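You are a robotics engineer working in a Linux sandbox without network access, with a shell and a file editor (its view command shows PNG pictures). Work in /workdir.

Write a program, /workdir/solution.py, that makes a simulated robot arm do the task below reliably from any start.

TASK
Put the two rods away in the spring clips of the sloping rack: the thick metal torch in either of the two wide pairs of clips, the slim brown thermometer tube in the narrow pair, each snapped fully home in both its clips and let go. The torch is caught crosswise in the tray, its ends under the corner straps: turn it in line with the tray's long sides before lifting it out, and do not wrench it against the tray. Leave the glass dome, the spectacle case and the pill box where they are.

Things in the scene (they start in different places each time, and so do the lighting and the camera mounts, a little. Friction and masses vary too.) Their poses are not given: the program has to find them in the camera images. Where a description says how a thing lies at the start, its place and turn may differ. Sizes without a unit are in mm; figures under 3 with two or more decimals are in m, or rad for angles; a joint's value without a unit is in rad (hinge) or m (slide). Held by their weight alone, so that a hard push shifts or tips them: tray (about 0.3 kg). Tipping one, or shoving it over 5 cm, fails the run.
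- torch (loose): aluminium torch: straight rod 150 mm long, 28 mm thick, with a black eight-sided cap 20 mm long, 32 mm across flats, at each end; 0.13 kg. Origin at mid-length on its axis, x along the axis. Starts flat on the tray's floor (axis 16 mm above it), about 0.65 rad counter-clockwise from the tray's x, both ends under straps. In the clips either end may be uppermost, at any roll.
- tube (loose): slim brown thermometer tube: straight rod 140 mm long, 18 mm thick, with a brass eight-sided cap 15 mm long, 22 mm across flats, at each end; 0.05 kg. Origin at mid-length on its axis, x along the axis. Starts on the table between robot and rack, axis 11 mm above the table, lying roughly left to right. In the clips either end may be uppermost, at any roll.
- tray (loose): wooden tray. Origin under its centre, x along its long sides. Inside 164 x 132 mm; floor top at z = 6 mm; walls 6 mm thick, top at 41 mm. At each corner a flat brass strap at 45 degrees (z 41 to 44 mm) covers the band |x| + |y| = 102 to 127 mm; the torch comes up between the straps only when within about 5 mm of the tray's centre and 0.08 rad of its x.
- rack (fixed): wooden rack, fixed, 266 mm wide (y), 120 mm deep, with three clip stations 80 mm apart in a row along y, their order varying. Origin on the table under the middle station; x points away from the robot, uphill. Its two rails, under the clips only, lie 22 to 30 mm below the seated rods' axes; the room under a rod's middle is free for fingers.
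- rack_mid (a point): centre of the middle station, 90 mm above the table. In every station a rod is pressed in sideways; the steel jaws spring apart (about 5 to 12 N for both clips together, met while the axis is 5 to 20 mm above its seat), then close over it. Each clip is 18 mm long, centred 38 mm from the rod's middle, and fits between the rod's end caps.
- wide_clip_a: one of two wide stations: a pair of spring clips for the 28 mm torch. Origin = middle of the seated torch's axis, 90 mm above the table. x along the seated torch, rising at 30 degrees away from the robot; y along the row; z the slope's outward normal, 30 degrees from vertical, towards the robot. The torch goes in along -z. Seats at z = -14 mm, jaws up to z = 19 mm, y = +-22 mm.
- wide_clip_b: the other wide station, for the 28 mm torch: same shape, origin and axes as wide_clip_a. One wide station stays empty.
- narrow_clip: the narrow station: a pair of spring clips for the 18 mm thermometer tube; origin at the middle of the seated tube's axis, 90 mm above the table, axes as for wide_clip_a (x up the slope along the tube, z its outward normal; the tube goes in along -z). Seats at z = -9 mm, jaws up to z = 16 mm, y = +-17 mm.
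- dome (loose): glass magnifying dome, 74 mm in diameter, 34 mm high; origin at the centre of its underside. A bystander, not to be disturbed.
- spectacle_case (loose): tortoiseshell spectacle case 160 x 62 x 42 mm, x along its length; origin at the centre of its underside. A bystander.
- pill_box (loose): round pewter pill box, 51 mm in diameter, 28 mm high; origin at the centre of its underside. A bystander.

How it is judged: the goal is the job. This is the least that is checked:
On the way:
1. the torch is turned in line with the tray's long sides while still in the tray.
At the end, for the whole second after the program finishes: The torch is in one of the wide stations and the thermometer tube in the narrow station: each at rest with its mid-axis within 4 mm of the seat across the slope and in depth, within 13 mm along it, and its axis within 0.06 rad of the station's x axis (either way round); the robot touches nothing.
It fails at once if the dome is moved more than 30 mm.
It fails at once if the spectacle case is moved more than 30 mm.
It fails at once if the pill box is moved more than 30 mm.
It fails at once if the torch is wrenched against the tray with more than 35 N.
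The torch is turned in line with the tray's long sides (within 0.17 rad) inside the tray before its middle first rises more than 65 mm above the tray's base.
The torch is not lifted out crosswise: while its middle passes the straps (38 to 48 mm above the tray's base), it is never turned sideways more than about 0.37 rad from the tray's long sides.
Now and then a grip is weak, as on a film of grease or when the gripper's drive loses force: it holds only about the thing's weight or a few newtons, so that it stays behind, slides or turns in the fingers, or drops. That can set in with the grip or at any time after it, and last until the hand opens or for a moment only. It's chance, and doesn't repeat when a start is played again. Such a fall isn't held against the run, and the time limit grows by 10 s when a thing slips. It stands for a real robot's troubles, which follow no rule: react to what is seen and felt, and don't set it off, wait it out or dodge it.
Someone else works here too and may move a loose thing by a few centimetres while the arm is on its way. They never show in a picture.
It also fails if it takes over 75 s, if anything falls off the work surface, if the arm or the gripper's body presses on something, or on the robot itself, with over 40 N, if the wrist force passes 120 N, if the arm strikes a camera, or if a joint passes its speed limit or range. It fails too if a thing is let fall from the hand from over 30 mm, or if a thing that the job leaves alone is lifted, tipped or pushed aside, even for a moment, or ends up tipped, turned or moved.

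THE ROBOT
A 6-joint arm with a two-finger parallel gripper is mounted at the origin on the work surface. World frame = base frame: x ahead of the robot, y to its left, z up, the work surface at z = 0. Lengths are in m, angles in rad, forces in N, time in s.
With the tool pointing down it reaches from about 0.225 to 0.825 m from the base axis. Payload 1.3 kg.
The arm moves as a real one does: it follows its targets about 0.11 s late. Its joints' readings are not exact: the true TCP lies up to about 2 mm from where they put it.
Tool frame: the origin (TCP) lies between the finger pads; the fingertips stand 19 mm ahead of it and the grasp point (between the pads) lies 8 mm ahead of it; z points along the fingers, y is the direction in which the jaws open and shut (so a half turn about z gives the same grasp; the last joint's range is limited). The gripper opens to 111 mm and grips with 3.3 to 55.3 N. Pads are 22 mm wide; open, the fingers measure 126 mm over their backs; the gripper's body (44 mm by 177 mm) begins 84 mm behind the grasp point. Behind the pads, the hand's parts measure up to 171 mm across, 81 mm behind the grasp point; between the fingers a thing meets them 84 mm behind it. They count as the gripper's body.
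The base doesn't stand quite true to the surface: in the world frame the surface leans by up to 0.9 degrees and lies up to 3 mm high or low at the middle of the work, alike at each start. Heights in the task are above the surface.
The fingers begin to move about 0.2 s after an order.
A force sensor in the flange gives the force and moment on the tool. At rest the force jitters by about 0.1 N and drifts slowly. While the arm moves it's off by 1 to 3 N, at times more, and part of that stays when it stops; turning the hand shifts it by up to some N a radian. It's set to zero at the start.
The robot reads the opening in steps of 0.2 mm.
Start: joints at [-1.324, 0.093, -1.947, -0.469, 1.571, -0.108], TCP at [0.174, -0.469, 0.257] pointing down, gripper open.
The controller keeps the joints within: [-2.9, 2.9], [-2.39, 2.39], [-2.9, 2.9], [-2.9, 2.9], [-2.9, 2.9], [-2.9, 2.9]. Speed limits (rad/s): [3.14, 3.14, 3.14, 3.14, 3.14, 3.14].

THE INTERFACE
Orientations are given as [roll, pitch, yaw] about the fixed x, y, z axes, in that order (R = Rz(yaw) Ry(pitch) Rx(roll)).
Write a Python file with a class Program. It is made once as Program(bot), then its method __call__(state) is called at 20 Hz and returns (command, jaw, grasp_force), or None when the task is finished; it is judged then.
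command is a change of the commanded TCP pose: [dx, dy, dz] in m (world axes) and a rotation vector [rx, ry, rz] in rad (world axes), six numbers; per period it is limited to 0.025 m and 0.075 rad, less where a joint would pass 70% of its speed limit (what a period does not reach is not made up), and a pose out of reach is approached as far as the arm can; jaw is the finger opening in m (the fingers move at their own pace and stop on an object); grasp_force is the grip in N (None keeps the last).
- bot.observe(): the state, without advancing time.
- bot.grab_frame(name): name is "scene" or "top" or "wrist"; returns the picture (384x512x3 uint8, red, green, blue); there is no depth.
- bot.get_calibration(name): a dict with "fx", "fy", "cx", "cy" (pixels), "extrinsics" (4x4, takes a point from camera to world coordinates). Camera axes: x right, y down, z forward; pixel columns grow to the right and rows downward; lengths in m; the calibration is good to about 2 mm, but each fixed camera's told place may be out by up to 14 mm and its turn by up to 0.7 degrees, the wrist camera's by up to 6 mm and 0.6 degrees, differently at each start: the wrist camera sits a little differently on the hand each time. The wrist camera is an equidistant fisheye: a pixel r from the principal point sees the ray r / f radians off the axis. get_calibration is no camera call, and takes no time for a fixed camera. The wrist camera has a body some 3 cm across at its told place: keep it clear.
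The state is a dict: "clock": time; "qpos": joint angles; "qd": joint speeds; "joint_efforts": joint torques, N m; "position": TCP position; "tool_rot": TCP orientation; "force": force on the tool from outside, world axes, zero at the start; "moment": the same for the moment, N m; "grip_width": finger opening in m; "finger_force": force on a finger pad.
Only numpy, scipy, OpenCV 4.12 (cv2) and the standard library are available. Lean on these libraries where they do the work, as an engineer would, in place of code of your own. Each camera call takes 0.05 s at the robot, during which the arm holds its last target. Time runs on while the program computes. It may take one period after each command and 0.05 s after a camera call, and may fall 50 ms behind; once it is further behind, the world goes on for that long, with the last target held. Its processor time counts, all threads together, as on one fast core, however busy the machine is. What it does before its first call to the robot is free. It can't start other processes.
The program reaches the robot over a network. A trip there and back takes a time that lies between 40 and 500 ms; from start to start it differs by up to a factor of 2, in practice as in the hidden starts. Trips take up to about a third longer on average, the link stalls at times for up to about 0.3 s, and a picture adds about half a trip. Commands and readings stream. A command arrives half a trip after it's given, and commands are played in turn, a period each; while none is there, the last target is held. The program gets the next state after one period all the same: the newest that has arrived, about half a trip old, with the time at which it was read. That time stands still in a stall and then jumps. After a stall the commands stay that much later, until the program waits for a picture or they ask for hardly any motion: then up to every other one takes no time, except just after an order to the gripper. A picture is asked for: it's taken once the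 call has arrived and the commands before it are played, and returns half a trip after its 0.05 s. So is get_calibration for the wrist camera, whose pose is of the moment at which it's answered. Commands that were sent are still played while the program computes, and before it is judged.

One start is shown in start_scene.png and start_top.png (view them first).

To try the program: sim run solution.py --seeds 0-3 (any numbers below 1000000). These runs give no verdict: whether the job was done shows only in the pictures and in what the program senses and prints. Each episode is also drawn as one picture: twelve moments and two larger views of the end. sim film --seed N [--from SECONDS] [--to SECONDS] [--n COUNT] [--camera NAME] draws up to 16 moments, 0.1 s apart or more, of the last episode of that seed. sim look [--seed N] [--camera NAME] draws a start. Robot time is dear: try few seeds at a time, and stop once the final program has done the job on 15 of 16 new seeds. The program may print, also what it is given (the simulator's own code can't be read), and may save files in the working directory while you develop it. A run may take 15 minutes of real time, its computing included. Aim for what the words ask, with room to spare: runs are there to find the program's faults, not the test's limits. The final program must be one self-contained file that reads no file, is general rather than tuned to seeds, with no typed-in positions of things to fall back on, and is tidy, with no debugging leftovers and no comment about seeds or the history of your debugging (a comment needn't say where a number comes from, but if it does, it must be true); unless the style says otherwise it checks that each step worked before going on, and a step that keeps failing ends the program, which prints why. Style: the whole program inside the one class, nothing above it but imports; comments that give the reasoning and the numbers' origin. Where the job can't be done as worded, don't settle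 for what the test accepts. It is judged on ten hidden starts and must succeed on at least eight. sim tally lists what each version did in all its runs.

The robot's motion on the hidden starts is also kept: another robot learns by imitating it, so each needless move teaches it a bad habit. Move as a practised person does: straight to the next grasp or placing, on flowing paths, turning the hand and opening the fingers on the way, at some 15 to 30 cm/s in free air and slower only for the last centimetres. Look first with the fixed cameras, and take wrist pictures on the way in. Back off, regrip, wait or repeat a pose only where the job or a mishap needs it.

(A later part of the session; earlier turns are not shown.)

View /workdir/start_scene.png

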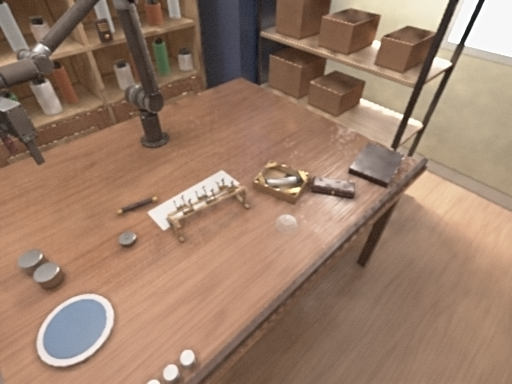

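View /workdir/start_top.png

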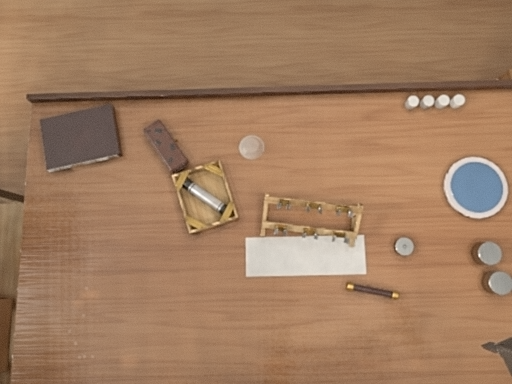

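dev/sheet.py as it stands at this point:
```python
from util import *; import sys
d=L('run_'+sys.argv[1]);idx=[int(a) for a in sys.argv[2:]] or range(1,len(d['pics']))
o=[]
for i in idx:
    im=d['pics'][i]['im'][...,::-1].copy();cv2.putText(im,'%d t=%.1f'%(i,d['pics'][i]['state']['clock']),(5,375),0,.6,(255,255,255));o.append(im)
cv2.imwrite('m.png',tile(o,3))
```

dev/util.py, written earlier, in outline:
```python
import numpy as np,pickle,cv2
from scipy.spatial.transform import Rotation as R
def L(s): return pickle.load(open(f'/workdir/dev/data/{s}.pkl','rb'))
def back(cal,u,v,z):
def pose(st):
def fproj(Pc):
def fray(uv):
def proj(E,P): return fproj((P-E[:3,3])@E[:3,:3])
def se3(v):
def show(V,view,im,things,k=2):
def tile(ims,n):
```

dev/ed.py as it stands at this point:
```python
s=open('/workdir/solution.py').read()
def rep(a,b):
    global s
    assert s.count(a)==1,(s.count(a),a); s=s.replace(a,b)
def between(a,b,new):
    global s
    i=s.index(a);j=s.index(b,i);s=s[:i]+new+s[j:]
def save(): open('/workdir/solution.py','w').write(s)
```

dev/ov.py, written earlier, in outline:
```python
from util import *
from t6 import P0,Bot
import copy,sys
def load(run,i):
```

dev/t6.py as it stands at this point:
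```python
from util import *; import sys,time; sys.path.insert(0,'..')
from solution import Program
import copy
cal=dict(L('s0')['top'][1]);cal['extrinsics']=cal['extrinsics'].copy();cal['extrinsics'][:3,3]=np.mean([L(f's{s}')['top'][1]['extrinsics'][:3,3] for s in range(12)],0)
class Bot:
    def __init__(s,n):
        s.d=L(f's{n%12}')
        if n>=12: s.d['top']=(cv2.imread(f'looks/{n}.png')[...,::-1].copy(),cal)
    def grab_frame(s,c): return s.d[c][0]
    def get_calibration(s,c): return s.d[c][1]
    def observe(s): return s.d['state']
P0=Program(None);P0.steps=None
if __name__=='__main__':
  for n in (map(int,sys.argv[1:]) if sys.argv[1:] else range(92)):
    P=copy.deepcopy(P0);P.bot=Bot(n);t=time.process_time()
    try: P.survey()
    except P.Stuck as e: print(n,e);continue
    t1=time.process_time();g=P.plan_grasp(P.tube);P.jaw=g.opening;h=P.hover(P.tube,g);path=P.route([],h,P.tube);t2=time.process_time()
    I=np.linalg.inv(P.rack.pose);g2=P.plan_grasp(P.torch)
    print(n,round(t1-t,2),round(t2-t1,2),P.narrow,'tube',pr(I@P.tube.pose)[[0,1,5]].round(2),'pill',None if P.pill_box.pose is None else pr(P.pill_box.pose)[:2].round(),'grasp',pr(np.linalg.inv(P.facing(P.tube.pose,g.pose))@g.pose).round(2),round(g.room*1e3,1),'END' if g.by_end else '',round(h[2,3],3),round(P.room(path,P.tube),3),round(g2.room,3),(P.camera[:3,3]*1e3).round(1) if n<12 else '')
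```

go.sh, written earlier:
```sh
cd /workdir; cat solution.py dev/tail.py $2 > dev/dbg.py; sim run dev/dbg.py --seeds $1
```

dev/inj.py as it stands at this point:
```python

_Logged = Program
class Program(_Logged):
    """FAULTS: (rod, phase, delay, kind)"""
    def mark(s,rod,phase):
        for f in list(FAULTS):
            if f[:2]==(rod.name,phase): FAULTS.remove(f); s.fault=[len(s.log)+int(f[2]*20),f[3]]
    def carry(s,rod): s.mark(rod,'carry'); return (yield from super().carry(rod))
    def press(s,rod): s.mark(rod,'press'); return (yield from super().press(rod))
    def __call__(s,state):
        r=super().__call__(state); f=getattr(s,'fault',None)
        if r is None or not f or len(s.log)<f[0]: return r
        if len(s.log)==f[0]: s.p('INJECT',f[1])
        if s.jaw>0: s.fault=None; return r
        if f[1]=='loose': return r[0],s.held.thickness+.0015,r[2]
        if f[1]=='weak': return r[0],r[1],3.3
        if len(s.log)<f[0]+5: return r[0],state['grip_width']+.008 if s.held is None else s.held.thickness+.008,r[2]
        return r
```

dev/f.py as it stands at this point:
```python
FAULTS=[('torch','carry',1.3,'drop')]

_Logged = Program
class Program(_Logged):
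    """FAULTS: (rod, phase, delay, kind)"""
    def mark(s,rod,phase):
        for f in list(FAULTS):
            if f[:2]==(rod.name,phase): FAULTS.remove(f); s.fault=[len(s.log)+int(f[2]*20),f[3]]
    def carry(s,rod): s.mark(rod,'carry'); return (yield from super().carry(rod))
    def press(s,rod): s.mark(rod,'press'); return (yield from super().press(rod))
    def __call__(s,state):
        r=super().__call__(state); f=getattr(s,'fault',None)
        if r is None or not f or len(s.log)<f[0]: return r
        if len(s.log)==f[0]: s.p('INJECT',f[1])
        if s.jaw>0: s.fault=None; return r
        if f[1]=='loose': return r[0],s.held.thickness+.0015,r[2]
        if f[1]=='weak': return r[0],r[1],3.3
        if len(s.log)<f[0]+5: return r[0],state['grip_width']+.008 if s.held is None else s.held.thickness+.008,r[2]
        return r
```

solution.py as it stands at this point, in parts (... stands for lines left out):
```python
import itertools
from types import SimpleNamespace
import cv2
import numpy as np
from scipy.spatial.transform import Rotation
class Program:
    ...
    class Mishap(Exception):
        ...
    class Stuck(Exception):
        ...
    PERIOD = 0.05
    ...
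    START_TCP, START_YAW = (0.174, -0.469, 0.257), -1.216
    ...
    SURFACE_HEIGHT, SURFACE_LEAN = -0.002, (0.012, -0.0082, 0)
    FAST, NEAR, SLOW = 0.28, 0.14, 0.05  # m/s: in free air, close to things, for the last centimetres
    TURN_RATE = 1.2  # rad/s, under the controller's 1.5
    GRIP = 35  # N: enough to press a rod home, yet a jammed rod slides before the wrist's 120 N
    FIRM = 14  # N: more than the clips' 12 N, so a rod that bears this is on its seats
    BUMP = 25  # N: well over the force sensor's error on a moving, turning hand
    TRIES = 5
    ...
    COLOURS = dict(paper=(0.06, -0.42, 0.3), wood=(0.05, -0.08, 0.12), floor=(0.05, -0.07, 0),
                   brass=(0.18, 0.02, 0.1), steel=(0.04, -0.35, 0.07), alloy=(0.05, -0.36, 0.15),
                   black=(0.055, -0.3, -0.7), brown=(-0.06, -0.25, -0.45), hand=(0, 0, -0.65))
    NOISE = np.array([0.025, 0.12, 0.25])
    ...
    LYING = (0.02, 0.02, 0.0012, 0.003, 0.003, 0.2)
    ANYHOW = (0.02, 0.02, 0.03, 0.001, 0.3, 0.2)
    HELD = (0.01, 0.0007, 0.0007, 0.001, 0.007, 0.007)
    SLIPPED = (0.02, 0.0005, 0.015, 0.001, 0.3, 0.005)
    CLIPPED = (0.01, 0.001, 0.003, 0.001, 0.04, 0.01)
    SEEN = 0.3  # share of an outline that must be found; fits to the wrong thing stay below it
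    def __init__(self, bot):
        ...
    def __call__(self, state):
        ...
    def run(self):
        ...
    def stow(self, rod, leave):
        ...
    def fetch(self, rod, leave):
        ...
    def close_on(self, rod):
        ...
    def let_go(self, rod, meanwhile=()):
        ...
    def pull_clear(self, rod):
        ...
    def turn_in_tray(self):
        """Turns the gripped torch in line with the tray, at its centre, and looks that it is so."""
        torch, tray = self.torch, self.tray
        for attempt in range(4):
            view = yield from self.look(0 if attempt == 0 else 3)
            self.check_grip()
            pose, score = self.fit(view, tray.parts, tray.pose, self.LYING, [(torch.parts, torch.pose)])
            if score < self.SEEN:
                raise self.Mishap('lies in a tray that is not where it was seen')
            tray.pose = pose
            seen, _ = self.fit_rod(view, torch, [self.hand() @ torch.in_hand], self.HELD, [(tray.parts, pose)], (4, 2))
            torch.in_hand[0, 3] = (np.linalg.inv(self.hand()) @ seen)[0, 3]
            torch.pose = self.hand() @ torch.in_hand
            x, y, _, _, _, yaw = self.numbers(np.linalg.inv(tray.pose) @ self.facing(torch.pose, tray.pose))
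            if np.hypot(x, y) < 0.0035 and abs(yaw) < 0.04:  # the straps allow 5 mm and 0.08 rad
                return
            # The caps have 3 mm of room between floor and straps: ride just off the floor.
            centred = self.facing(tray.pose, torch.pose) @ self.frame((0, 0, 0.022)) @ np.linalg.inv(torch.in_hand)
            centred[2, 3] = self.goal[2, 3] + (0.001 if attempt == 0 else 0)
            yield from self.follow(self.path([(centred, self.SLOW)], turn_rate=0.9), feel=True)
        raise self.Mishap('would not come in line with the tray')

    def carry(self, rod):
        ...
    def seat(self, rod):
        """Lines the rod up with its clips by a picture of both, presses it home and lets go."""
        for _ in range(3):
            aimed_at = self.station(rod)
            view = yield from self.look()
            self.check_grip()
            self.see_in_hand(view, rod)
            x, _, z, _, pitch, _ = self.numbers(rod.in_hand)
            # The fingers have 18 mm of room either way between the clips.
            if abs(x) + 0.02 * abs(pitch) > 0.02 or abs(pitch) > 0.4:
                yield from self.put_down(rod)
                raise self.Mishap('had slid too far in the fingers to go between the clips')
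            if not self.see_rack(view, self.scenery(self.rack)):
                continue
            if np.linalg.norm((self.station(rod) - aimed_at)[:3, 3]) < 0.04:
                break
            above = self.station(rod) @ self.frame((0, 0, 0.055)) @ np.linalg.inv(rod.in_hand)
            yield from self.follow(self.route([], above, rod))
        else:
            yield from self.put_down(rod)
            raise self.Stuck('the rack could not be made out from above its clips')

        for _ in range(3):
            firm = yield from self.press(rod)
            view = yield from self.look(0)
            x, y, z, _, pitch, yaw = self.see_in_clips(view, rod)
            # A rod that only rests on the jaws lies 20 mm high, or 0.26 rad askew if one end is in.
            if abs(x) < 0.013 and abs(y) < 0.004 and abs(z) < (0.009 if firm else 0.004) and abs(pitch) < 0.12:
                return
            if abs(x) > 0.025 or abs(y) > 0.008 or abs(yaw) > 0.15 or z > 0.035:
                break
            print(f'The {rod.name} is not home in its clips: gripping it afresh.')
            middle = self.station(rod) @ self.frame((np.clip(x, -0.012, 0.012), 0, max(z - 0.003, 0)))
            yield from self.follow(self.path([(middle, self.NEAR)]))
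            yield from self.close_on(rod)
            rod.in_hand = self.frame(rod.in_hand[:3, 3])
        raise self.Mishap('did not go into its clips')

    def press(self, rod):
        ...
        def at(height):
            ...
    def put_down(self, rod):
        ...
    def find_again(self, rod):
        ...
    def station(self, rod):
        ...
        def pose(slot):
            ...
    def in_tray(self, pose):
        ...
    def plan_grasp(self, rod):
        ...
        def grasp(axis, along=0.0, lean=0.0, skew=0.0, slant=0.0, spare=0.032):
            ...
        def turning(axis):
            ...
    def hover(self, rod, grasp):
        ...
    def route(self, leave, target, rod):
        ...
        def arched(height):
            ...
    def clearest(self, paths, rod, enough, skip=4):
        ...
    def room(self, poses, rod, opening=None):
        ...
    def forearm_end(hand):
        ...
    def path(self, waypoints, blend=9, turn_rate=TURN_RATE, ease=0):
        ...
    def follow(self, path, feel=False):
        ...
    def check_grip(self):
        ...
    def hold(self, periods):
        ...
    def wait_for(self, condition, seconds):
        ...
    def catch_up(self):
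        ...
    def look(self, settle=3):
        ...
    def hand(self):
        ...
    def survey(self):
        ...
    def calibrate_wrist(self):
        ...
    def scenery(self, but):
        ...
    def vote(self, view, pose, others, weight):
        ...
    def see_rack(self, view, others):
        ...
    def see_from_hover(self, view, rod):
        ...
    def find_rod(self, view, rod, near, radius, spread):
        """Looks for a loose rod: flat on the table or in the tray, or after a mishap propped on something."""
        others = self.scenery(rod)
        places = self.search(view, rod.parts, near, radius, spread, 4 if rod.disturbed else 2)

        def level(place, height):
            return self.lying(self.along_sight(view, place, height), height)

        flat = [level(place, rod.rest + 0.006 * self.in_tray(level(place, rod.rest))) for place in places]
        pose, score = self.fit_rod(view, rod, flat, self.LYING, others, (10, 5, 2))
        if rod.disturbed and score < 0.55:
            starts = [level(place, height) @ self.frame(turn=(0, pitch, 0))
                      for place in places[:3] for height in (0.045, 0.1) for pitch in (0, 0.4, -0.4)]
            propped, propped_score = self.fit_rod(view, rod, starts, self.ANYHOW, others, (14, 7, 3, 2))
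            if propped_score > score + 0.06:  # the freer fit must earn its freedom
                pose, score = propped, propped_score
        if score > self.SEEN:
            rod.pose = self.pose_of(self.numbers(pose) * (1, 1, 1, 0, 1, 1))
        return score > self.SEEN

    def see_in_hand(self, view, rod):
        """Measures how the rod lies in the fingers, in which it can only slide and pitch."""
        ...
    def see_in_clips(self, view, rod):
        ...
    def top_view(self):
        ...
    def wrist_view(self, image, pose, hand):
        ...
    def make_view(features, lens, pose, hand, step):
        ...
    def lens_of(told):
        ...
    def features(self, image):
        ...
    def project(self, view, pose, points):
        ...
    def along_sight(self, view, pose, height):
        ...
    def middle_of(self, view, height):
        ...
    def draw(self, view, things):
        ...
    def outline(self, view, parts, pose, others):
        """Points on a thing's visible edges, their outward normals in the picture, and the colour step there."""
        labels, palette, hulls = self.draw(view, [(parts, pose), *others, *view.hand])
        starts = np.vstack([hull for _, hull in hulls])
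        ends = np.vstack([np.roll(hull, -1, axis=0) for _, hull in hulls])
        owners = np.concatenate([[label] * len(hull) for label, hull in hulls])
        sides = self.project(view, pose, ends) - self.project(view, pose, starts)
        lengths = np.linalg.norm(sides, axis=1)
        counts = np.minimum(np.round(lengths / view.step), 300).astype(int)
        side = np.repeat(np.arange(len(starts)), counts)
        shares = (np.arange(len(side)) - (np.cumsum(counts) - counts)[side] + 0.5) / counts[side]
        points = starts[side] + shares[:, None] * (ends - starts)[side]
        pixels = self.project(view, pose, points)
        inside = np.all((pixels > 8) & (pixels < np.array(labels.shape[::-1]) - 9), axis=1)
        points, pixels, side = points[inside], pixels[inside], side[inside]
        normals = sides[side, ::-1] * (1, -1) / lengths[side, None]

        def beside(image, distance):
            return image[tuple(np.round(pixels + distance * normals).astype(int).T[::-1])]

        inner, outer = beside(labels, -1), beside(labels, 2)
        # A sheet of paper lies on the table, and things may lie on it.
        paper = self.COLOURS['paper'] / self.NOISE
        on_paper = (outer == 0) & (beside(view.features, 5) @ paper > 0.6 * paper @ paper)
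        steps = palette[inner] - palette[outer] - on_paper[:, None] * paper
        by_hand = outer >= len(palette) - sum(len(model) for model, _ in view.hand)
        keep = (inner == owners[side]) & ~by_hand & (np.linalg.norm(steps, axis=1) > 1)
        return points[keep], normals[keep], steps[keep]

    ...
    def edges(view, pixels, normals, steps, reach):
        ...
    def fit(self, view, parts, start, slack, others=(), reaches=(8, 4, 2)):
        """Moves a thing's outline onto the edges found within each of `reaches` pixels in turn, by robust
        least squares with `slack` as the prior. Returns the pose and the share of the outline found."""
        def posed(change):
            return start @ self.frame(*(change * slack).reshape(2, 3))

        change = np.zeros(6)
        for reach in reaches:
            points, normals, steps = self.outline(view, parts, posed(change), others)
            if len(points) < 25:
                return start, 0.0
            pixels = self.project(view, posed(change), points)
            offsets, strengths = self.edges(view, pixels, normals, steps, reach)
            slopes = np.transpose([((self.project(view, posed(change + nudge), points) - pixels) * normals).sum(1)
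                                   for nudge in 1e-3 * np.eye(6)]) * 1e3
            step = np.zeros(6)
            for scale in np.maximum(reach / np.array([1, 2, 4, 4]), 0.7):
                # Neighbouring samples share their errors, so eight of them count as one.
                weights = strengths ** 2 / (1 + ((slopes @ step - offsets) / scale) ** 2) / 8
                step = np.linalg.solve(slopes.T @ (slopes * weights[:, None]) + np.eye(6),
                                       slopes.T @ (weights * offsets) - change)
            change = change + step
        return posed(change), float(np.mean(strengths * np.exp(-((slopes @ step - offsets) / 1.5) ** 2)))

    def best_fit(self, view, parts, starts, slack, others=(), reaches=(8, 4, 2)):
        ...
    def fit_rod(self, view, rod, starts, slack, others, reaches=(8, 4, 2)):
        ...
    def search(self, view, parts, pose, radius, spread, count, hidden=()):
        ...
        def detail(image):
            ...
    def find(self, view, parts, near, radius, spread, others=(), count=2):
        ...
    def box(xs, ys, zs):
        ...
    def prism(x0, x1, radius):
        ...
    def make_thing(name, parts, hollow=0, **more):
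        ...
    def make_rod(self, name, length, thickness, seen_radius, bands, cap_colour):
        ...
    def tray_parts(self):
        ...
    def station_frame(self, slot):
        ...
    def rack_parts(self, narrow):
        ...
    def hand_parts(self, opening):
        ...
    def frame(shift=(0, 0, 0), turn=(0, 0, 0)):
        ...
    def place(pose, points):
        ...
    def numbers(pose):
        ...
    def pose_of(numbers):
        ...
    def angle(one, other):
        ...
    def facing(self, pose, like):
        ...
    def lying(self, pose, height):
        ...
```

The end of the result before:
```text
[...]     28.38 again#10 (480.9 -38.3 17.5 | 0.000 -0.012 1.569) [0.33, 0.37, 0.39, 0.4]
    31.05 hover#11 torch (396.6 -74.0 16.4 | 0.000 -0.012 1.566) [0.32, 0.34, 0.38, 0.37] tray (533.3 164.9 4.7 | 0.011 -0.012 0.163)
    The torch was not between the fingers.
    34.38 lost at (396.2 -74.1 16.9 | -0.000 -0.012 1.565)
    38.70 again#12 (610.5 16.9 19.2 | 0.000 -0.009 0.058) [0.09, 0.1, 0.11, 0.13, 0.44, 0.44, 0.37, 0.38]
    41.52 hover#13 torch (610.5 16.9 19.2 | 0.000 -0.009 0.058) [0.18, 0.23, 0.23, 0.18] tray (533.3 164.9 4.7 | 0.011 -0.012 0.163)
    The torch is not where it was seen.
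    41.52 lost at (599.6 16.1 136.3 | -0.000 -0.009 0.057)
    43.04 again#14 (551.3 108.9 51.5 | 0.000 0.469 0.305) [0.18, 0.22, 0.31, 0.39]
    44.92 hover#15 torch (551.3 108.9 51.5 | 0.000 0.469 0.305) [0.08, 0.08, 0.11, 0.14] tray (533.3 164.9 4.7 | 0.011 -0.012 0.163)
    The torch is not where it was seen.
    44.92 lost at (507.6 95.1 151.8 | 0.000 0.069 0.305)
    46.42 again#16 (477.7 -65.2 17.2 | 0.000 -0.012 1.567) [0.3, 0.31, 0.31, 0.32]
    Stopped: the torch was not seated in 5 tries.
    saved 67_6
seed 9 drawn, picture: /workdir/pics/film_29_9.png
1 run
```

```bash
cd /workdir/dev; python3 sheet.py 52_16 1 2 5 6 14 15; cp m.png m2.png; python3 sheet.py 67_6 1 4 7 8 9 10 11 12 14; python3 - <<'E'
from util import *
for st,g,j in L('run_52_16')['log']:
    if 4.9<st['clock']<6.1: print(round(st['clock'],2),pr(g)[:3],(st['position']*1e3).round(1),st['force'].round(1),st['grip_width'],round(st['finger_force'],1),j)
E
```

View /workdir/dev/m2.png

View /workdir/dev/m.png

View /workdir/pics/film_27_7.png

```text
4.95 [ 433.525 -146.231   15.175] [ 432.9 -146.3   24. ] [ 0.3 -1.7  0.5] 0.035956 0.0 0
5.0 [ 433.525 -146.231   15.175] [ 432.9 -146.2   23.9] [ 0.1 -1.8  0.9] 0.035956 0.0 0
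5.05 [ 433.525 -146.231   15.175] [ 432.8 -146.2   23.9] [ 0.1 -1.7  0.8] 0.035956 0.0 0
5.1 [ 433.525 -146.231   15.175] [ 432.8 -146.2   23.9] [ 0.  -1.5  0.8] 0.035956 0.0 0
5.15 [ 433.525 -146.231   15.175] [ 432.8 -146.1   23.8] [ 0.2 -2.   0.7] 0.03333 0.0 0
5.2 [ 433.525 -146.231   15.175] [ 432.7 -146.1   23.8] [ 0.  -1.8  0.9] 0.02727 0.0 0
5.25 [ 433.525 -146.231   15.175] [ 432.7 -146.    23.8] [ 0.2 -2.   0.8] 0.019998000000000002 0.0 0
5.3 [ 433.391 -146.233   15.187] [ 432.7 -146.    23.8] [ 0.1 -1.8  0.8] 0.01717 35.0 0
5.4 [ 432.777 -146.243   15.243] [ 432.7 -146.    23.8] [ 0.1 -1.8  1. ] 0.01717 35.0 0
5.45 [ 431.267 -146.266   15.398] [ 432.7 -146.    23.8] [ 0.  -1.8  1.2] 0.01717 35.0 0
5.5 [ 428.674 -146.307   15.83 ] [ 432.7 -146.1   23.8] [ 0.  -1.8  0.9] 0.017776 8.3 0
5.55 [ 425.223 -146.361   16.879] [ 432.7 -146.1   23.8] [ 0.3 -1.8  0.9] 0.017776 2.7 0
5.6 [ 421.47  -146.42    18.917] [ 432.5 -145.9   23.7] [ 0.4 -1.8  0.7] 0.017978 2.3 0
5.65 [ 418.081 -146.473   22.205] [ 431.8 -145.6   23.6] [ 0.5 -2.3  0.9] 0.017978 2.3 0
5.7 [ 415.589 -146.512   26.794] [ 430.2 -144.8   23.1] [ 1.2 -2.2  0.2] 0.017978 2.3 0
5.75 [ 414.179 -146.534   32.507] [ 427.5 -143.4   22.2] [ 0.9 -1.4  0.9] 0.017978 2.3 0
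5.8 [ 413.626 -146.542   39.002] [ 423.3 -143.    21.9] [-0.3 -1.6 -0.7] 0.017978 2.3 0
5.85 [ 413.51  -146.544   45.896] [ 419.6 -143.2   23.9] [-0.5 -1.7 -0.3] 0.017978 2.3 0
5.9 [ 413.51  -146.544   52.896] [ 417.3 -144.    28.2] [-0.2 -1.7  0.1] 0.017776 2.2 0
5.95 [ 413.51  -146.544   52.896] [ 416.  -144.8   34. ] [-1.1 -2.1  2.2] 0.012322 2.3 0.038
6.0 [ 413.51  -146.544   52.896] [ 414.1 -145.3   39.4] [ 0.2 -1.9 -0.1] 0.004242 0.0 0.038
6.05 [ 413.51  -146.544   52.896] [ 412.4 -145.9   45.2] [-0.3 -1.2 -1.2] 0.0014140000000000001 0.0 0.038
```

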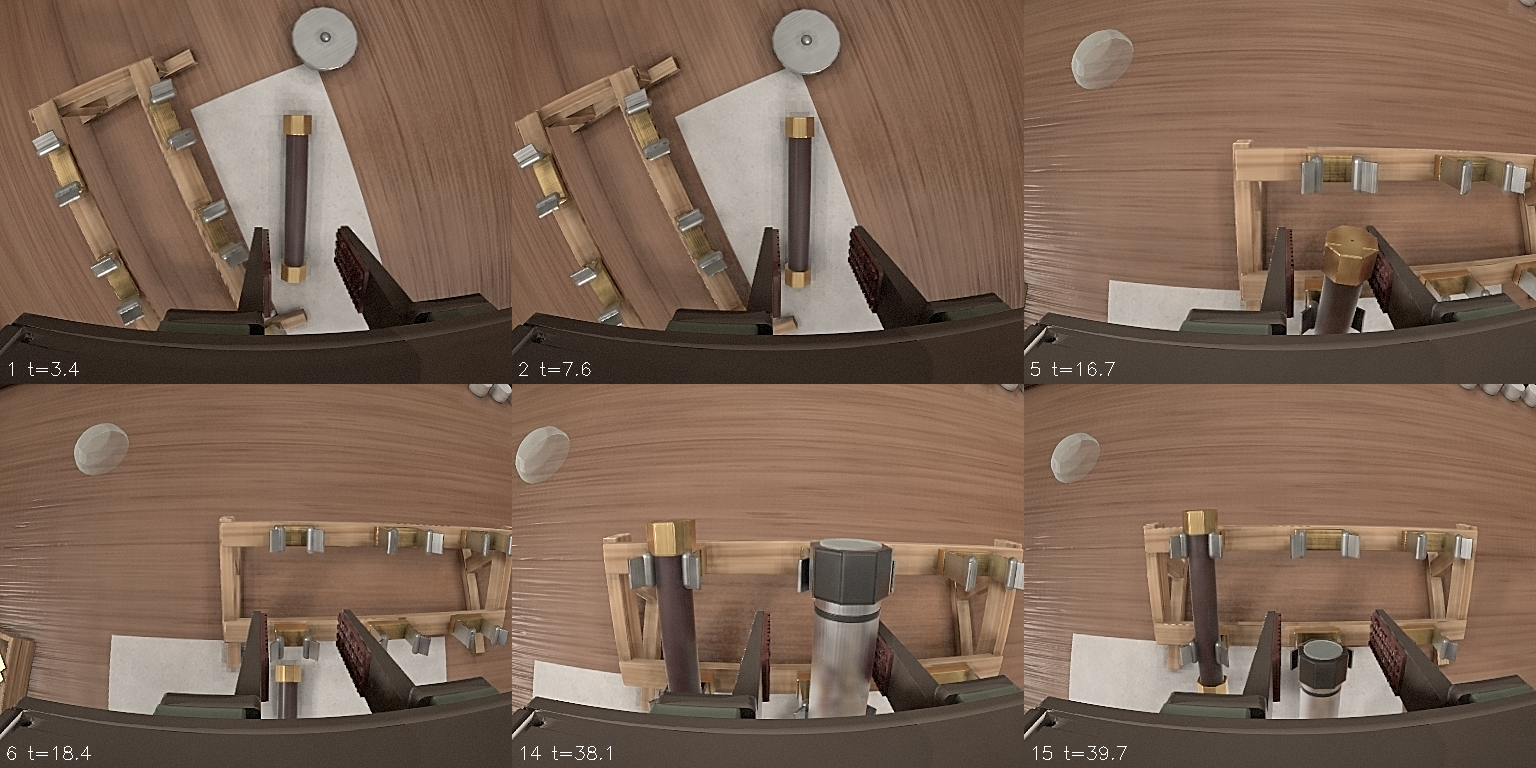

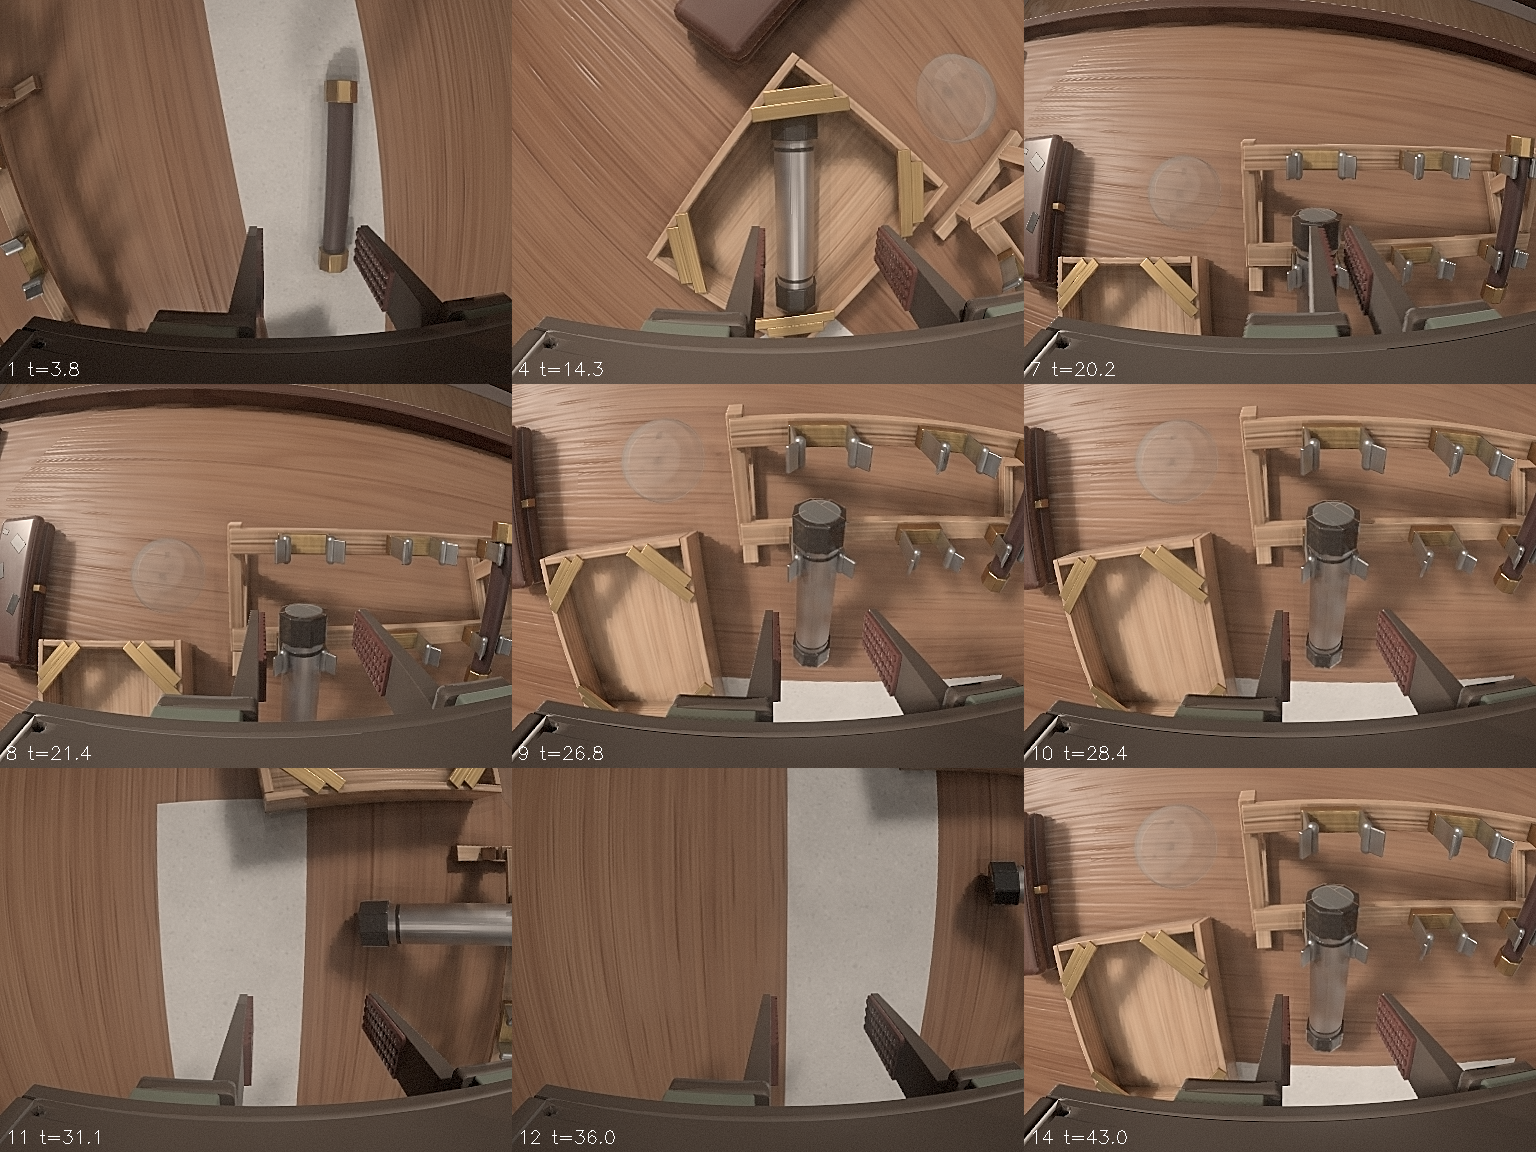

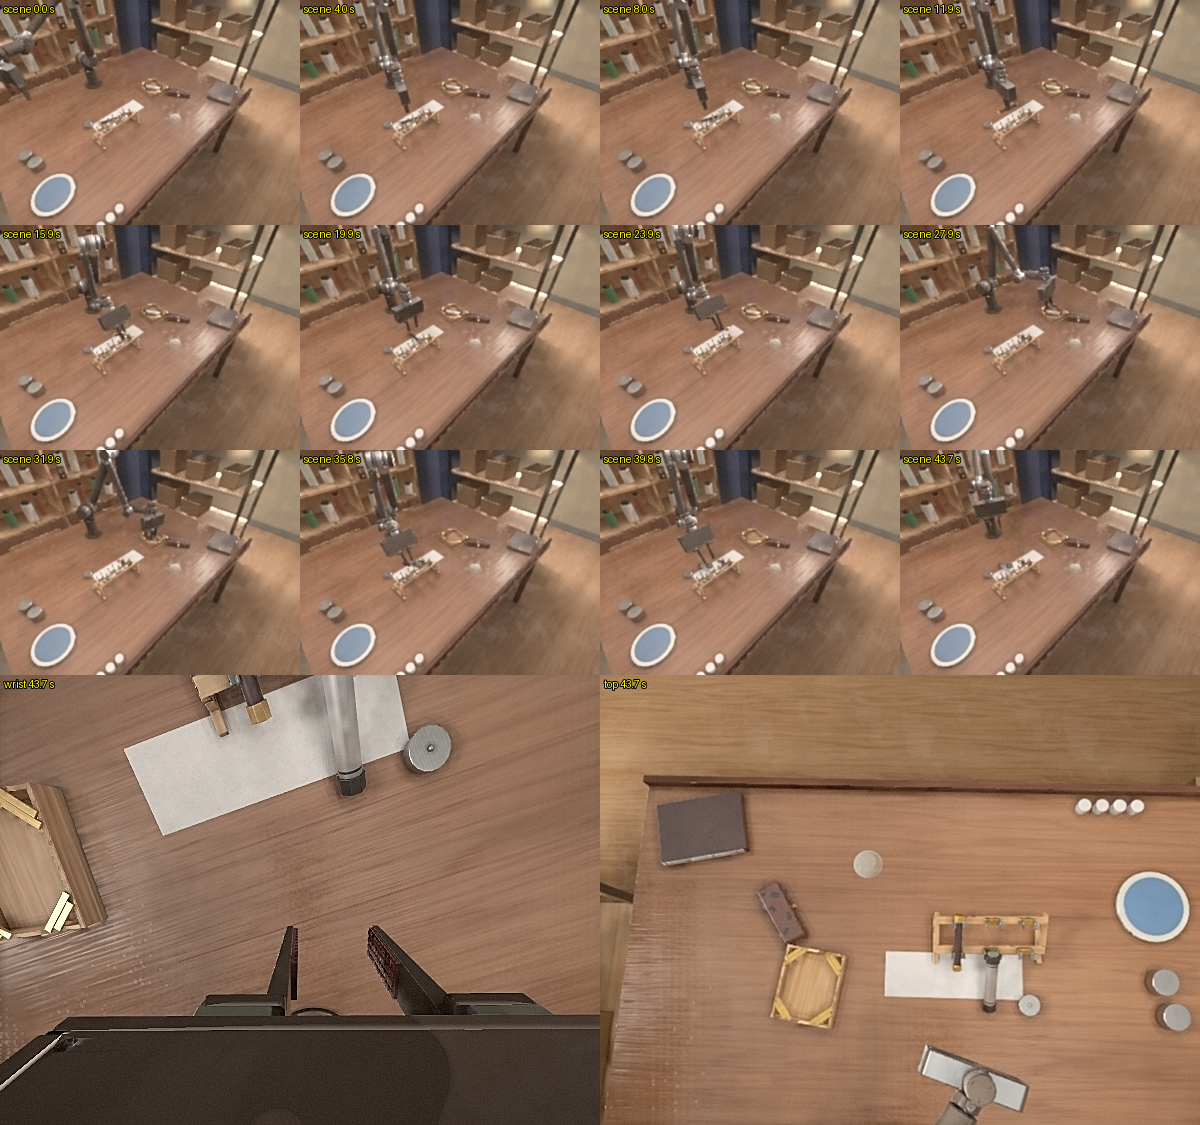

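```bash
cd /workdir/dev; python3 - <<'E'
from ed import *
rep('''and the colour step there."""''','''the colour step there,
        and the colour of the part they belong to."""''')
rep("        return points[keep], normals[keep], steps[keep]","        return points[keep], normals[keep], steps[keep], np.array([colour for _, colour in parts])[inner[keep] - 1]")
rep("points, normals, steps = self.outline(view, parts, posed","points, normals, steps, colours = self.outline(view, parts, posed")
rep('''        return posed(change), float(np.mean(strengths * np.exp(-((slopes @ step - offsets) / 1.5) ** 2)))
''','''        # Every material must be found, or any straight edge would pass for a rod; a hidden one counts as 0.25.
        found = strengths * np.exp(-((slopes @ step - offsets) / 1.5) ** 2)
        shares = [(found[colours == colour].sum() + 1) / (np.sum(colours == colour) + 4) for colour in {c for _, c in parts}]
        return posed(change), float(np.prod(shares) ** (1 / len(shares)))
''')
between("        if rod.disturbed and score < 0.55:","            propped, propped_score",'''        if rod.disturbed and score < 0.55:
            # One end on the table and the other up on something, or lying across the tray or the rack.
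            tilts = [(rod.rest + rod.reach * np.sin(abs(pitch)), pitch) for pitch in (0.35, -0.35, 0.7, -0.7)]
            starts = [level(place, height) @ self.frame(turn=(0, pitch, 0))
                      for place in places[:3] for height, pitch in tilts + [(0.055, 0), (0.1, 0)]]
            # A rod that falls at a station stays on its jaws, or slides down until it leans on the lower clip.
            for slot in self.racks:
                station = self.rack.pose @ self.station_frame(slot)
                starts.append(station @ self.frame((-0.008, 0, 0.02)))
                starts += [station @ self.frame((-0.038, 0, height), (0, -pitch, 0)) @ self.frame((-down, 0, 0))
                           for height, pitch, down in ((0.02, 0.15, 0.05), (0.02, 0.35, 0.028), (0.002, 0.05, 0.048))]
''')
save()
s=open('ov.py').read().replace("Q,n,c=P","Q,n,c,_=P");open('ov.py','w').write(s)
E
cat > t9.py <<'E'
from ov import *
import time
o=[]
for r,i,hv in (('52_16',14,0),('52_16',15,0),('67_6',8,0),('67_6',9,1),('67_6',10,0),('67_6',11,1),('67_6',12,0),('67_6',15,1),('67_6',16,0)):
    p,v=load(r,i);P.torch.disturbed=True;t=time.time();sc=[];fr=P.fit_rod
    def w(*a): x=fr(*a);sc.append(round(x[1],2));return x
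    P.fit_rod=w
    ok=P.find_rod(v,P.torch,P.lying(P.hand(),.016),.25,np.pi/2);del P.fit_rod
    print(r,i,ok,sc,pr(np.linalg.inv(P.rack.pose)@P.torch.pose),round(time.time()-t,2));o.append(show(v,p['im'],[(P.torch.parts,P.torch.pose)],1))
cv2.imwrite('m.png',tile(o,3))
E
python3 t9.py; cat > t10.py <<'E'
from t6 import *
A=[]
for n in range(92):
    P=copy.deepcopy(P0);P.bot=Bot(n);sc=[];bf=P.best_fit
    def w(*a,**k): x=bf(*a,**k);sc.append(round(x[1],2));return x
    P.best_fit=w;P.survey();v=sorted(P.votes.values());A.append(sc[:4]+[v[2]-v[1],P.narrow,*pr(np.linalg.inv(P.rack.pose)@P.tube.pose)[:2]])
    if len(sc)>5: print(n,sc,A[-1][-2:])
A=np.array(A);print(A.min(0),np.percentile(A,10,axis=0),np.median(A,0));print(A[:12,5],A[:,6].round())
E
python3 t10.py
```

View /workdir/dev/m.png

```text
52_16 14 False [0.16, 0.27] [-28.343  -0.876 137.091  -0.001  -0.522  -0.004] 0.58
52_16 15 False [0.21, 0.29] [-22.433  -3.61   89.867  -0.004  -0.772   0.005] 0.51
67_6 8 True [0.2, 0.43] [-69.893  80.912  49.902  -0.015  -0.562  -0.014] 0.57
67_6 9 True [0.4, 0.48] [-148.179   62.522   74.936    0.008    0.033    1.475] 0.59
67_6 10 True [0.21, 0.45] [-71.338  78.995  51.192  -0.014  -0.509   0.012] 0.53
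67_6 11 True [0.22, 0.42] [-72.422  77.566  51.13   -0.014  -0.543   0.015] 0.49
67_6 12 True [0.11, 0.45] [-64.864  75.902  50.012  -0.017  -0.724  -0.024] 0.49
67_6 15 True [0.23, 0.37] [-72.792  77.675  48.676  -0.014  -0.501  -0.003] 0.52
67_6 16 True [0.24, 0.37] [-72.633  77.85   49.126  -0.014  -0.504   0.001] 0.52
10 [0.83, 0.51, 0.42, 0.48, 0.2, 0.0] [np.float64(-130.953), np.float64(123.32)]
15 [0.88, 0.48, 0.61, 0.51, 0.2, 0.39] [np.float64(-137.883), np.float64(0.678)]
34 [0.83, 0.48, 0.54, 0.51, 0.21, 0.0] [np.float64(-107.624), np.float64(26.893)]
42 [0.85, 0.45, 0.61, 0.54, 0.22, 0.0] [np.float64(-169.159), np.float64(32.142)]
47 [0.82, 0.58, 0.52, 0.54, 0.54, 0.73] [np.float64(-28.999), np.float64(2.387)]
63 [0.88, 0.53, 0.47, 0.45, 0.24, 0.37] [np.float64(-117.388), np.float64(-88.889)]
71 [0.82, 0.47, 0.58, 0.21, 0.28, 0.39] [np.float64(37.42), np.float64(17.888)]
74 [0.84, 0.54, 0.41, 0.49, 0.49, 0.0] [np.float64(1.925), np.float64(36.301)]
79 [0.85, 0.52, 0.39, 0.32, 0.2, 0.36] [np.float64(-143.096), np.float64(139.263)]
[   0.77      0.34      0.37      0.21      0.0092   -1.     -259.941  -231.725 ] [   0.82      0.411     0.39      0.551     0.0315   -1.     -203.1225 -101.0138] [   0.84      0.51      0.49      0.68      0.0494    0.     -136.654    16.3915]
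[-1. -1.  1. -1.  1. -1. -1.  1.  1. -1.  1.  0.] [-138. -155. -182. -131. -113. -163. -142.  -82. -174. -237. -131.  -62. -251. -132. -104. -138. -142. -243. -260. -171. -145. -153. -127. -102. -126.  -78.
 -245. -121. -162. -154.  -98. -254. -145.  -91. -108. -143. -152. -100. -173. -123. -124. -201. -169.  -78. -181. -166. -170.  -29.  -48. -125.  -90.  -84.
 -173.  -94. -130. -132. -148. -189.  -95. -123. -135. -252. -147. -117. -172. -203. -153. -158. -103. -141. -240.   37. -143.  -65.    2. -118. -105. -195.
 -135. -143. -117. -160. -153.  -97. -115. -177.  -79.  -93. -230.  -70. -136.  -90.]
```

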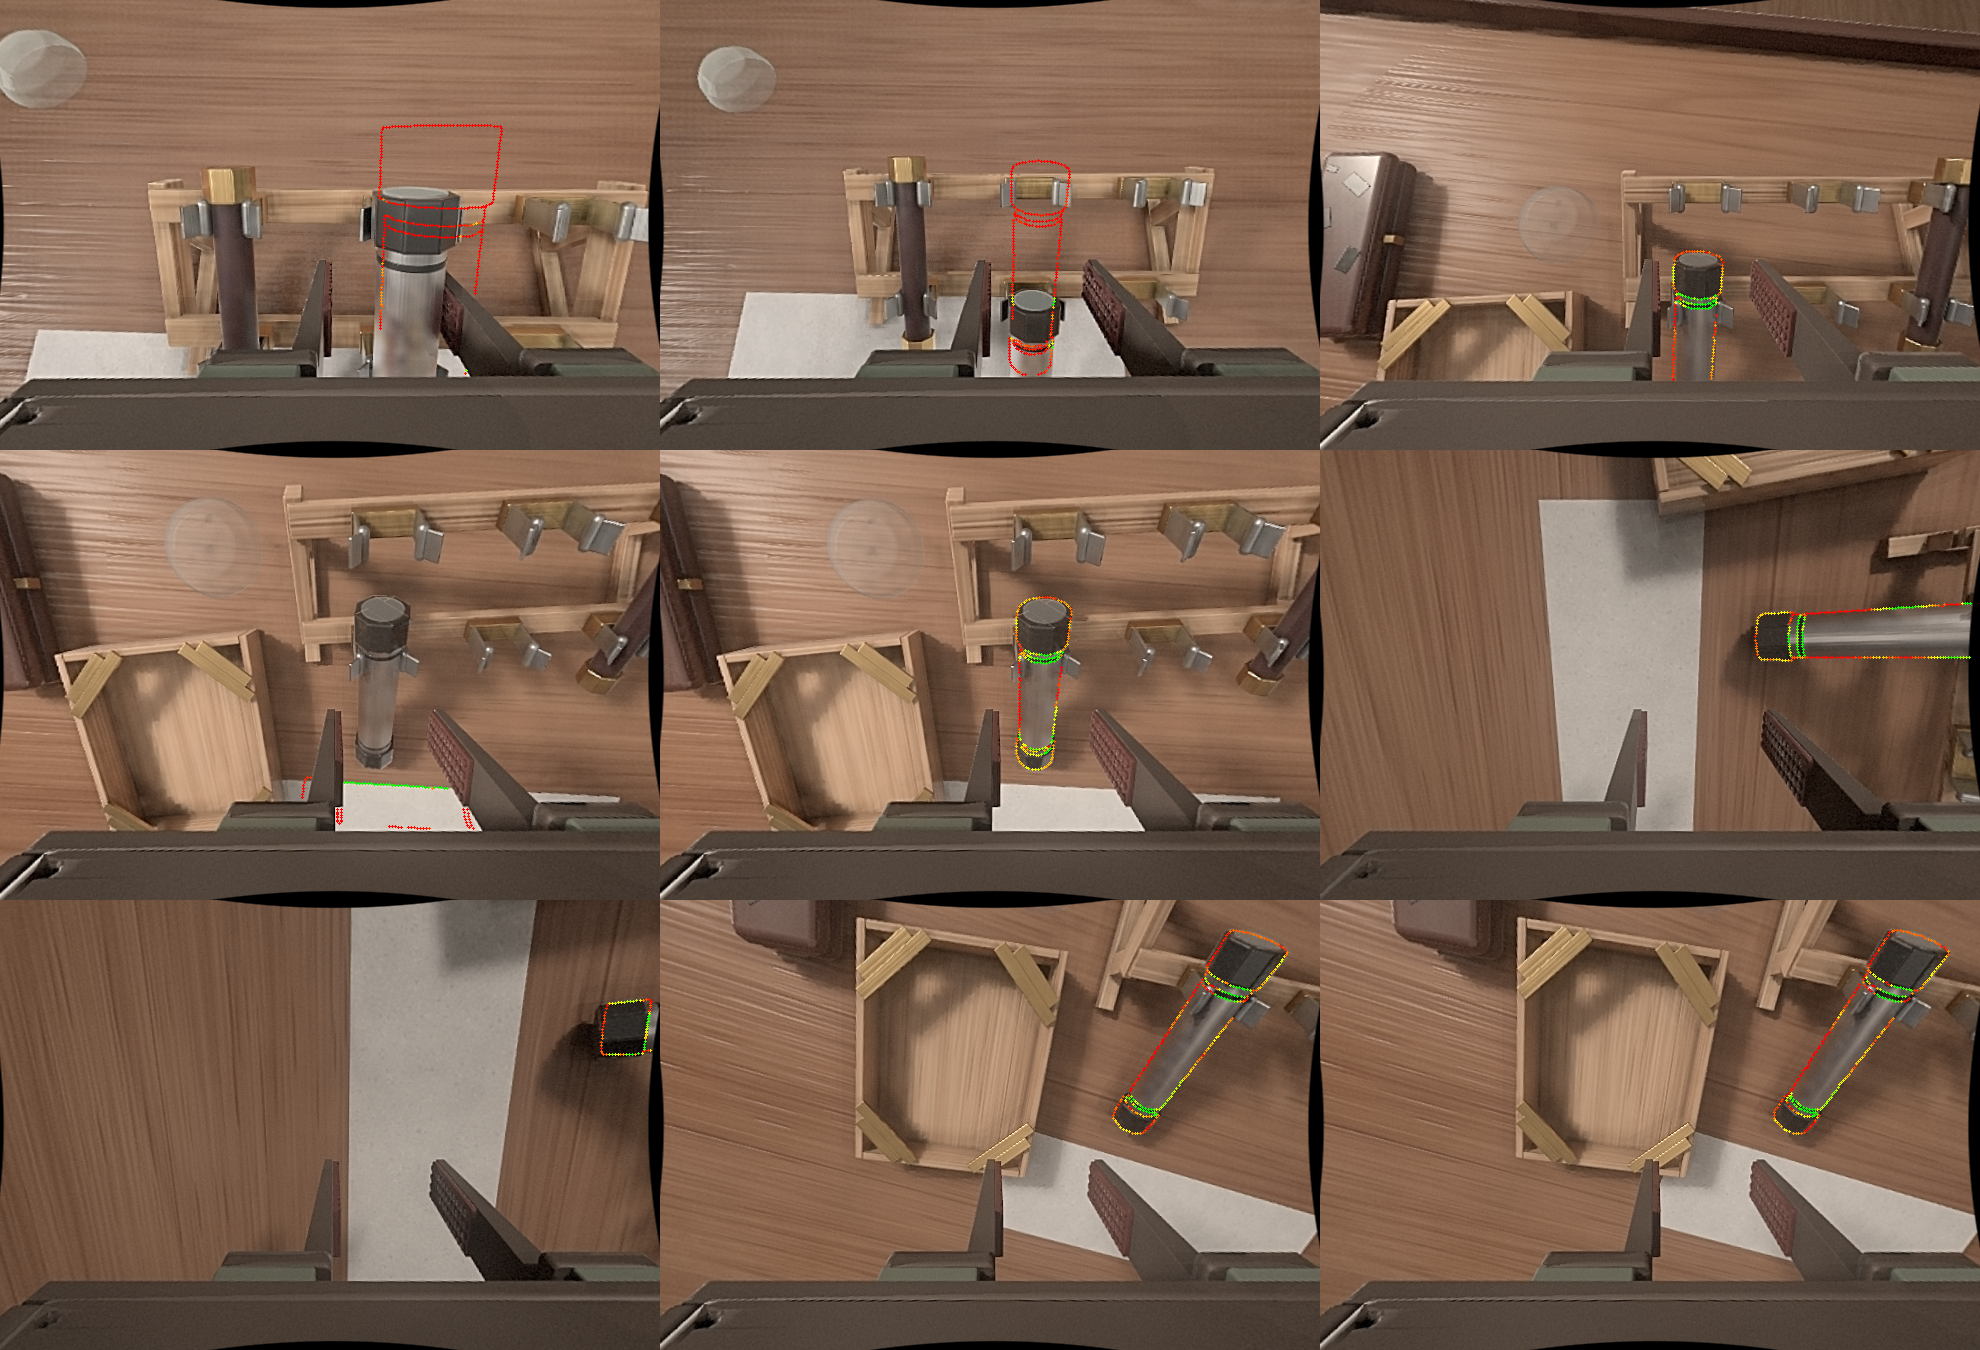

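```bash
cd /workdir/dev; python3 - <<'E'
from ed import *
rep("a hidden one counts as 0.25.","a hidden one counts little.")
rep("(found[colours == colour].sum() + 1) / (np.sum(colours == colour) + 4) for colour in {c for _, c in parts}]","(found[colours == colour].sum() + 0.2) / (np.sum(colours == colour) + 4)\n                  for colour in {colour for _, colour in parts}]")
rep("""in ((0.02, 0.15, 0.05), (0.02, 0.35, 0.028), (0.002, 0.05, 0.048))]""","""in ((0.02, 0.06, 0.06), (0.02, 0.15, 0.045),
                                                       (0.02, 0.3, 0.03), (0.002, 0, 0.048))]""")
rep('''            self.check_grip()
            pose, score = self.fit(view, tray.parts''','''            self.check_grip()
            if self.state['finger_force'] < self.GRIP / 2 or self.state['grip_width'] > torch.thickness + 0.0012:
                print('The torch is not held firmly and squarely: gripping it afresh.')
                yield from self.let_go(torch)
                yield from self.close_on(torch)
                continue
            pose, score = self.fit(view, tray.parts''')
rep("for attempt in range(4):\n            view = yield from self.look(0 if","for attempt in range(self.TRIES):\n            view = yield from self.look(0 if")
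save()
s=open('inj.py').read()
s=s.replace("    def press(s,rod): s.mark(rod,'press'); return","""    def press(s,rod):
        if (rod.name,'gentle',0,'loose') in FAULTS:
            yield from s.follow(s.path([(s.station(rod)@s.frame((-.002,0,.0195))@np.linalg.inv(rod.in_hand),.05)])); yield from s.hold(4)
            s.mark(rod,'gentle'); yield from s.hold(4)
        s.mark(rod,'press'); return""");open('inj.py','w').write(s)
E
python3 t9.py
mk(){ (echo "FAULTS=$1"; cat inj.py) > f.py; }
mk "[('tube','gentle',0,'loose'),('torch','gentle',0,'loose')]"; bash go.sh 10 dev/f.py
mk "[('torch','carry',1.3,'drop')]"; bash go.sh 9 dev/f.py
```

```text
52_16 14 False [0.15, 0.16] [-28.343  -0.876 137.091  -0.001  -0.522  -0.004] 0.46
52_16 15 True [0.19, 0.63] [-97.399   1.202  56.12   -0.018  -0.621  -0.068] 0.45
67_6 8 True [0.18, 0.42] [-69.929  80.899  49.82   -0.015  -0.561  -0.013] 0.44
67_6 9 True [0.38, 0.45] [-148.179   62.522   74.936    0.008    0.033    1.475] 0.46
67_6 10 True [0.2, 0.44] [-71.343  78.998  51.196  -0.014  -0.509   0.012] 0.48
67_6 11 True [0.21, 0.41] [-72.455  77.581  51.221  -0.014  -0.543   0.015] 0.46
67_6 12 True [0.1, 0.4] [-64.619  78.429  49.264  -0.015  -0.65    0.024] 0.46
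67_6 15 True [0.22, 0.36] [-72.792  77.641  48.629  -0.014  -0.5    -0.003] 0.47
67_6 16 True [0.23, 0.36] [-72.656  77.616  48.825  -0.014  -0.502  -0.002] 0.47
seed 10: ran (40.88 s, 3.47 s of it while the program computed)
  peaks (forces smoothed over 0.04 s; joint_speed as a share of its limit): {'wrist_N': 22.69, 'joint_speed': 0.58}
  printed:
    0.49 survey rack (655.6 -119.7 2.0 | 0.010 -0.010 0.163) 1 tube (506.2 -19.4 12.9 | -0.009 -0.012 1.620) tray (536.4 183.2 4.6 | 0.014 -0.005 -0.226) [0.82, 0.51, 0.37, 0.46, 0.17, 0.0]
    4.00 hover#1 tube (507.8 -17.1 12.8 | -0.000 -0.012 1.623) [0.52, 0.42, 0.42] rack (656.1 -121.2 2.9 | 0.012 -0.010 0.169)
    5.82 closed 0.0172 35.0 (-0.0 0.0 -2.9 | 0.000 0.000 0.000)
    8.69 inhand#2 (-0.4 0.1 -2.9 | 0.000 -0.001 -0.002) [0.28, 0.3] [0.57, 0.56]
    8.69 rack True (656.9 -119.3 1.4 | 0.012 -0.010 0.170) [0.35, 0.32, 0.43] {-1: 1.94, 0: 1.72, 1: 2.44}
    11.43 press [-0.1 -0.2  0. ] goal z -6.0 (-2.1 0.2 -5.5 | -0.000 0.000 -0.000) 0
    12.08 press [0.3 0.  0. ] goal z -10.0 (-1.9 0.3 -9.4 | 0.000 -0.000 0.000) 0
    The tube is not to be seen in its clips.
    12.72 lost at (640.3 -40.3 93.3 | 0.013 -0.532 0.168)
    16.90 again#4 (492.9 -65.6 69.2 | 0.000 -0.515 0.254) [0.1, 0.11, 0.13, 0.11, 0.49, 0.5, 0.55, 0.57]
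    19.26 hover#5 tube (495.6 -70.0 12.2 | 0.000 -0.011 0.207) [0.48, 0.51, 0.56, 0.56] rack (656.9 -119.3 1.4 | 0.012 -0.010 0.170)
    21.80 closed 0.0172 35.0 (-0.0 0.0 -2.9 | 0.000 0.000 0.000)
    23.67 inhand#6 (-2.2 0.1 -2.9 | 0.000 -0.001 -0.002) [0.26, 0.29] [0.56, 0.53]
    23.67 rack True (656.6 -119.5 1.3 | 0.011 -0.010 0.169) [0.38, 0.34, 0.45] {-1: 2.7, 0: 2.4, 1: 3.35}
    25.24 press [-4.8  3.7 22. ] goal z -6.0 (3.2 -1.7 0.7 | 0.006 -0.022 -0.005) 35
    25.86 clips#7 [-10.9, -0.41, -0.48, -0.0, 0.01, -0.0] [0.6, 0.49]
    28.20 hover#8 torch (536.7 181.4 27.5 | 0.008 -0.012 0.424) [0.23] tray (536.9 181.6 5.5 | 0.014 -0.005 -0.226)
    The torch is in a tray that could not be made out.
    28.20 lost at (535.7 180.6 103.3 | 0.009 -0.013 0.423)
    29.48 again#9 (532.9 183.1 26.7 | 0.000 -0.012 0.455) [0.69, 0.68]
    30.64 hover#10 torch (532.9 183.1 26.7 | 0.000 -0.012 0.455) [0.22] tray (536.9 181.6 5.5 | 0.014 -0.005 -0.226)
    The torch is in a tray that could not be made out.
    30.64 lost at (532.1 183.1 100.6 | 0.001 -0.010 0.455)
    31.89 again#11 (532.9 183.0 26.9 | 0.000 -0.012 0.454) [0.69, 0.69]
    33.12 hover#12 torch (532.9 183.0 26.9 | 0.000 -0.012 0.454) [0.23] tray (536.9 181.6 5.5 | 0.014 -0.005 -0.226)
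    The torch is in a tray that could not be made out.
    33.12 lost at (532.2 183.0 102.3 | -0.000 -0.013 0.455)
    34.41 again#13 (533.0 183.1 27.1 | 0.000 -0.012 0.454) [0.69, 0.69]
    35.58 hover#14 torch (533.0 183.1 27.1 | 0.000 -0.012 0.454) [0.22] tray (536.9 181.6 5.5 | 0.014 -0.005 -0.226)
    The torch is in a tray that could not be made out.
    35.58 lost at (531.7 182.9 102.5 | -0.000 -0.012 0.454)
    36.87 again#15 (532.9 183.1 26.9 | -0.000 -0.012 0.454) [0.69, 0.69]
    38.05 hover#16 torch (532.9 183.1 26.9 | -0.000 -0.012 0.454) [0.23] tray (536.9 181.6 5.5 | 0.014 -0.005 -0.226)
    The torch is in a tray that could not be made out.
    38.05 lost at (531.6 182.9 102.4 | 0.000 -0.011 0.454)
    39.33 again#17 (533.0 183.1 27.1 | 0.000 -0.012 0.454) [0.7, 0.71]
    Stopped: the torch was not seated in 5 tries.
    saved 66_12
seed 10 drawn, picture: /workdir/pics/film_30_10.png
1 run
seed 9: ran (2.12 s, 0.25 s of it while the program computed)
  peaks (forces smoothed over 0.04 s; joint_speed as a share of its limit): {'wrist_N': 0.59, 'joint_speed': 0.01}
  printed:
    Stopped: the tray is not to be seen in the top picture.
    saved 69_6
1 run
```

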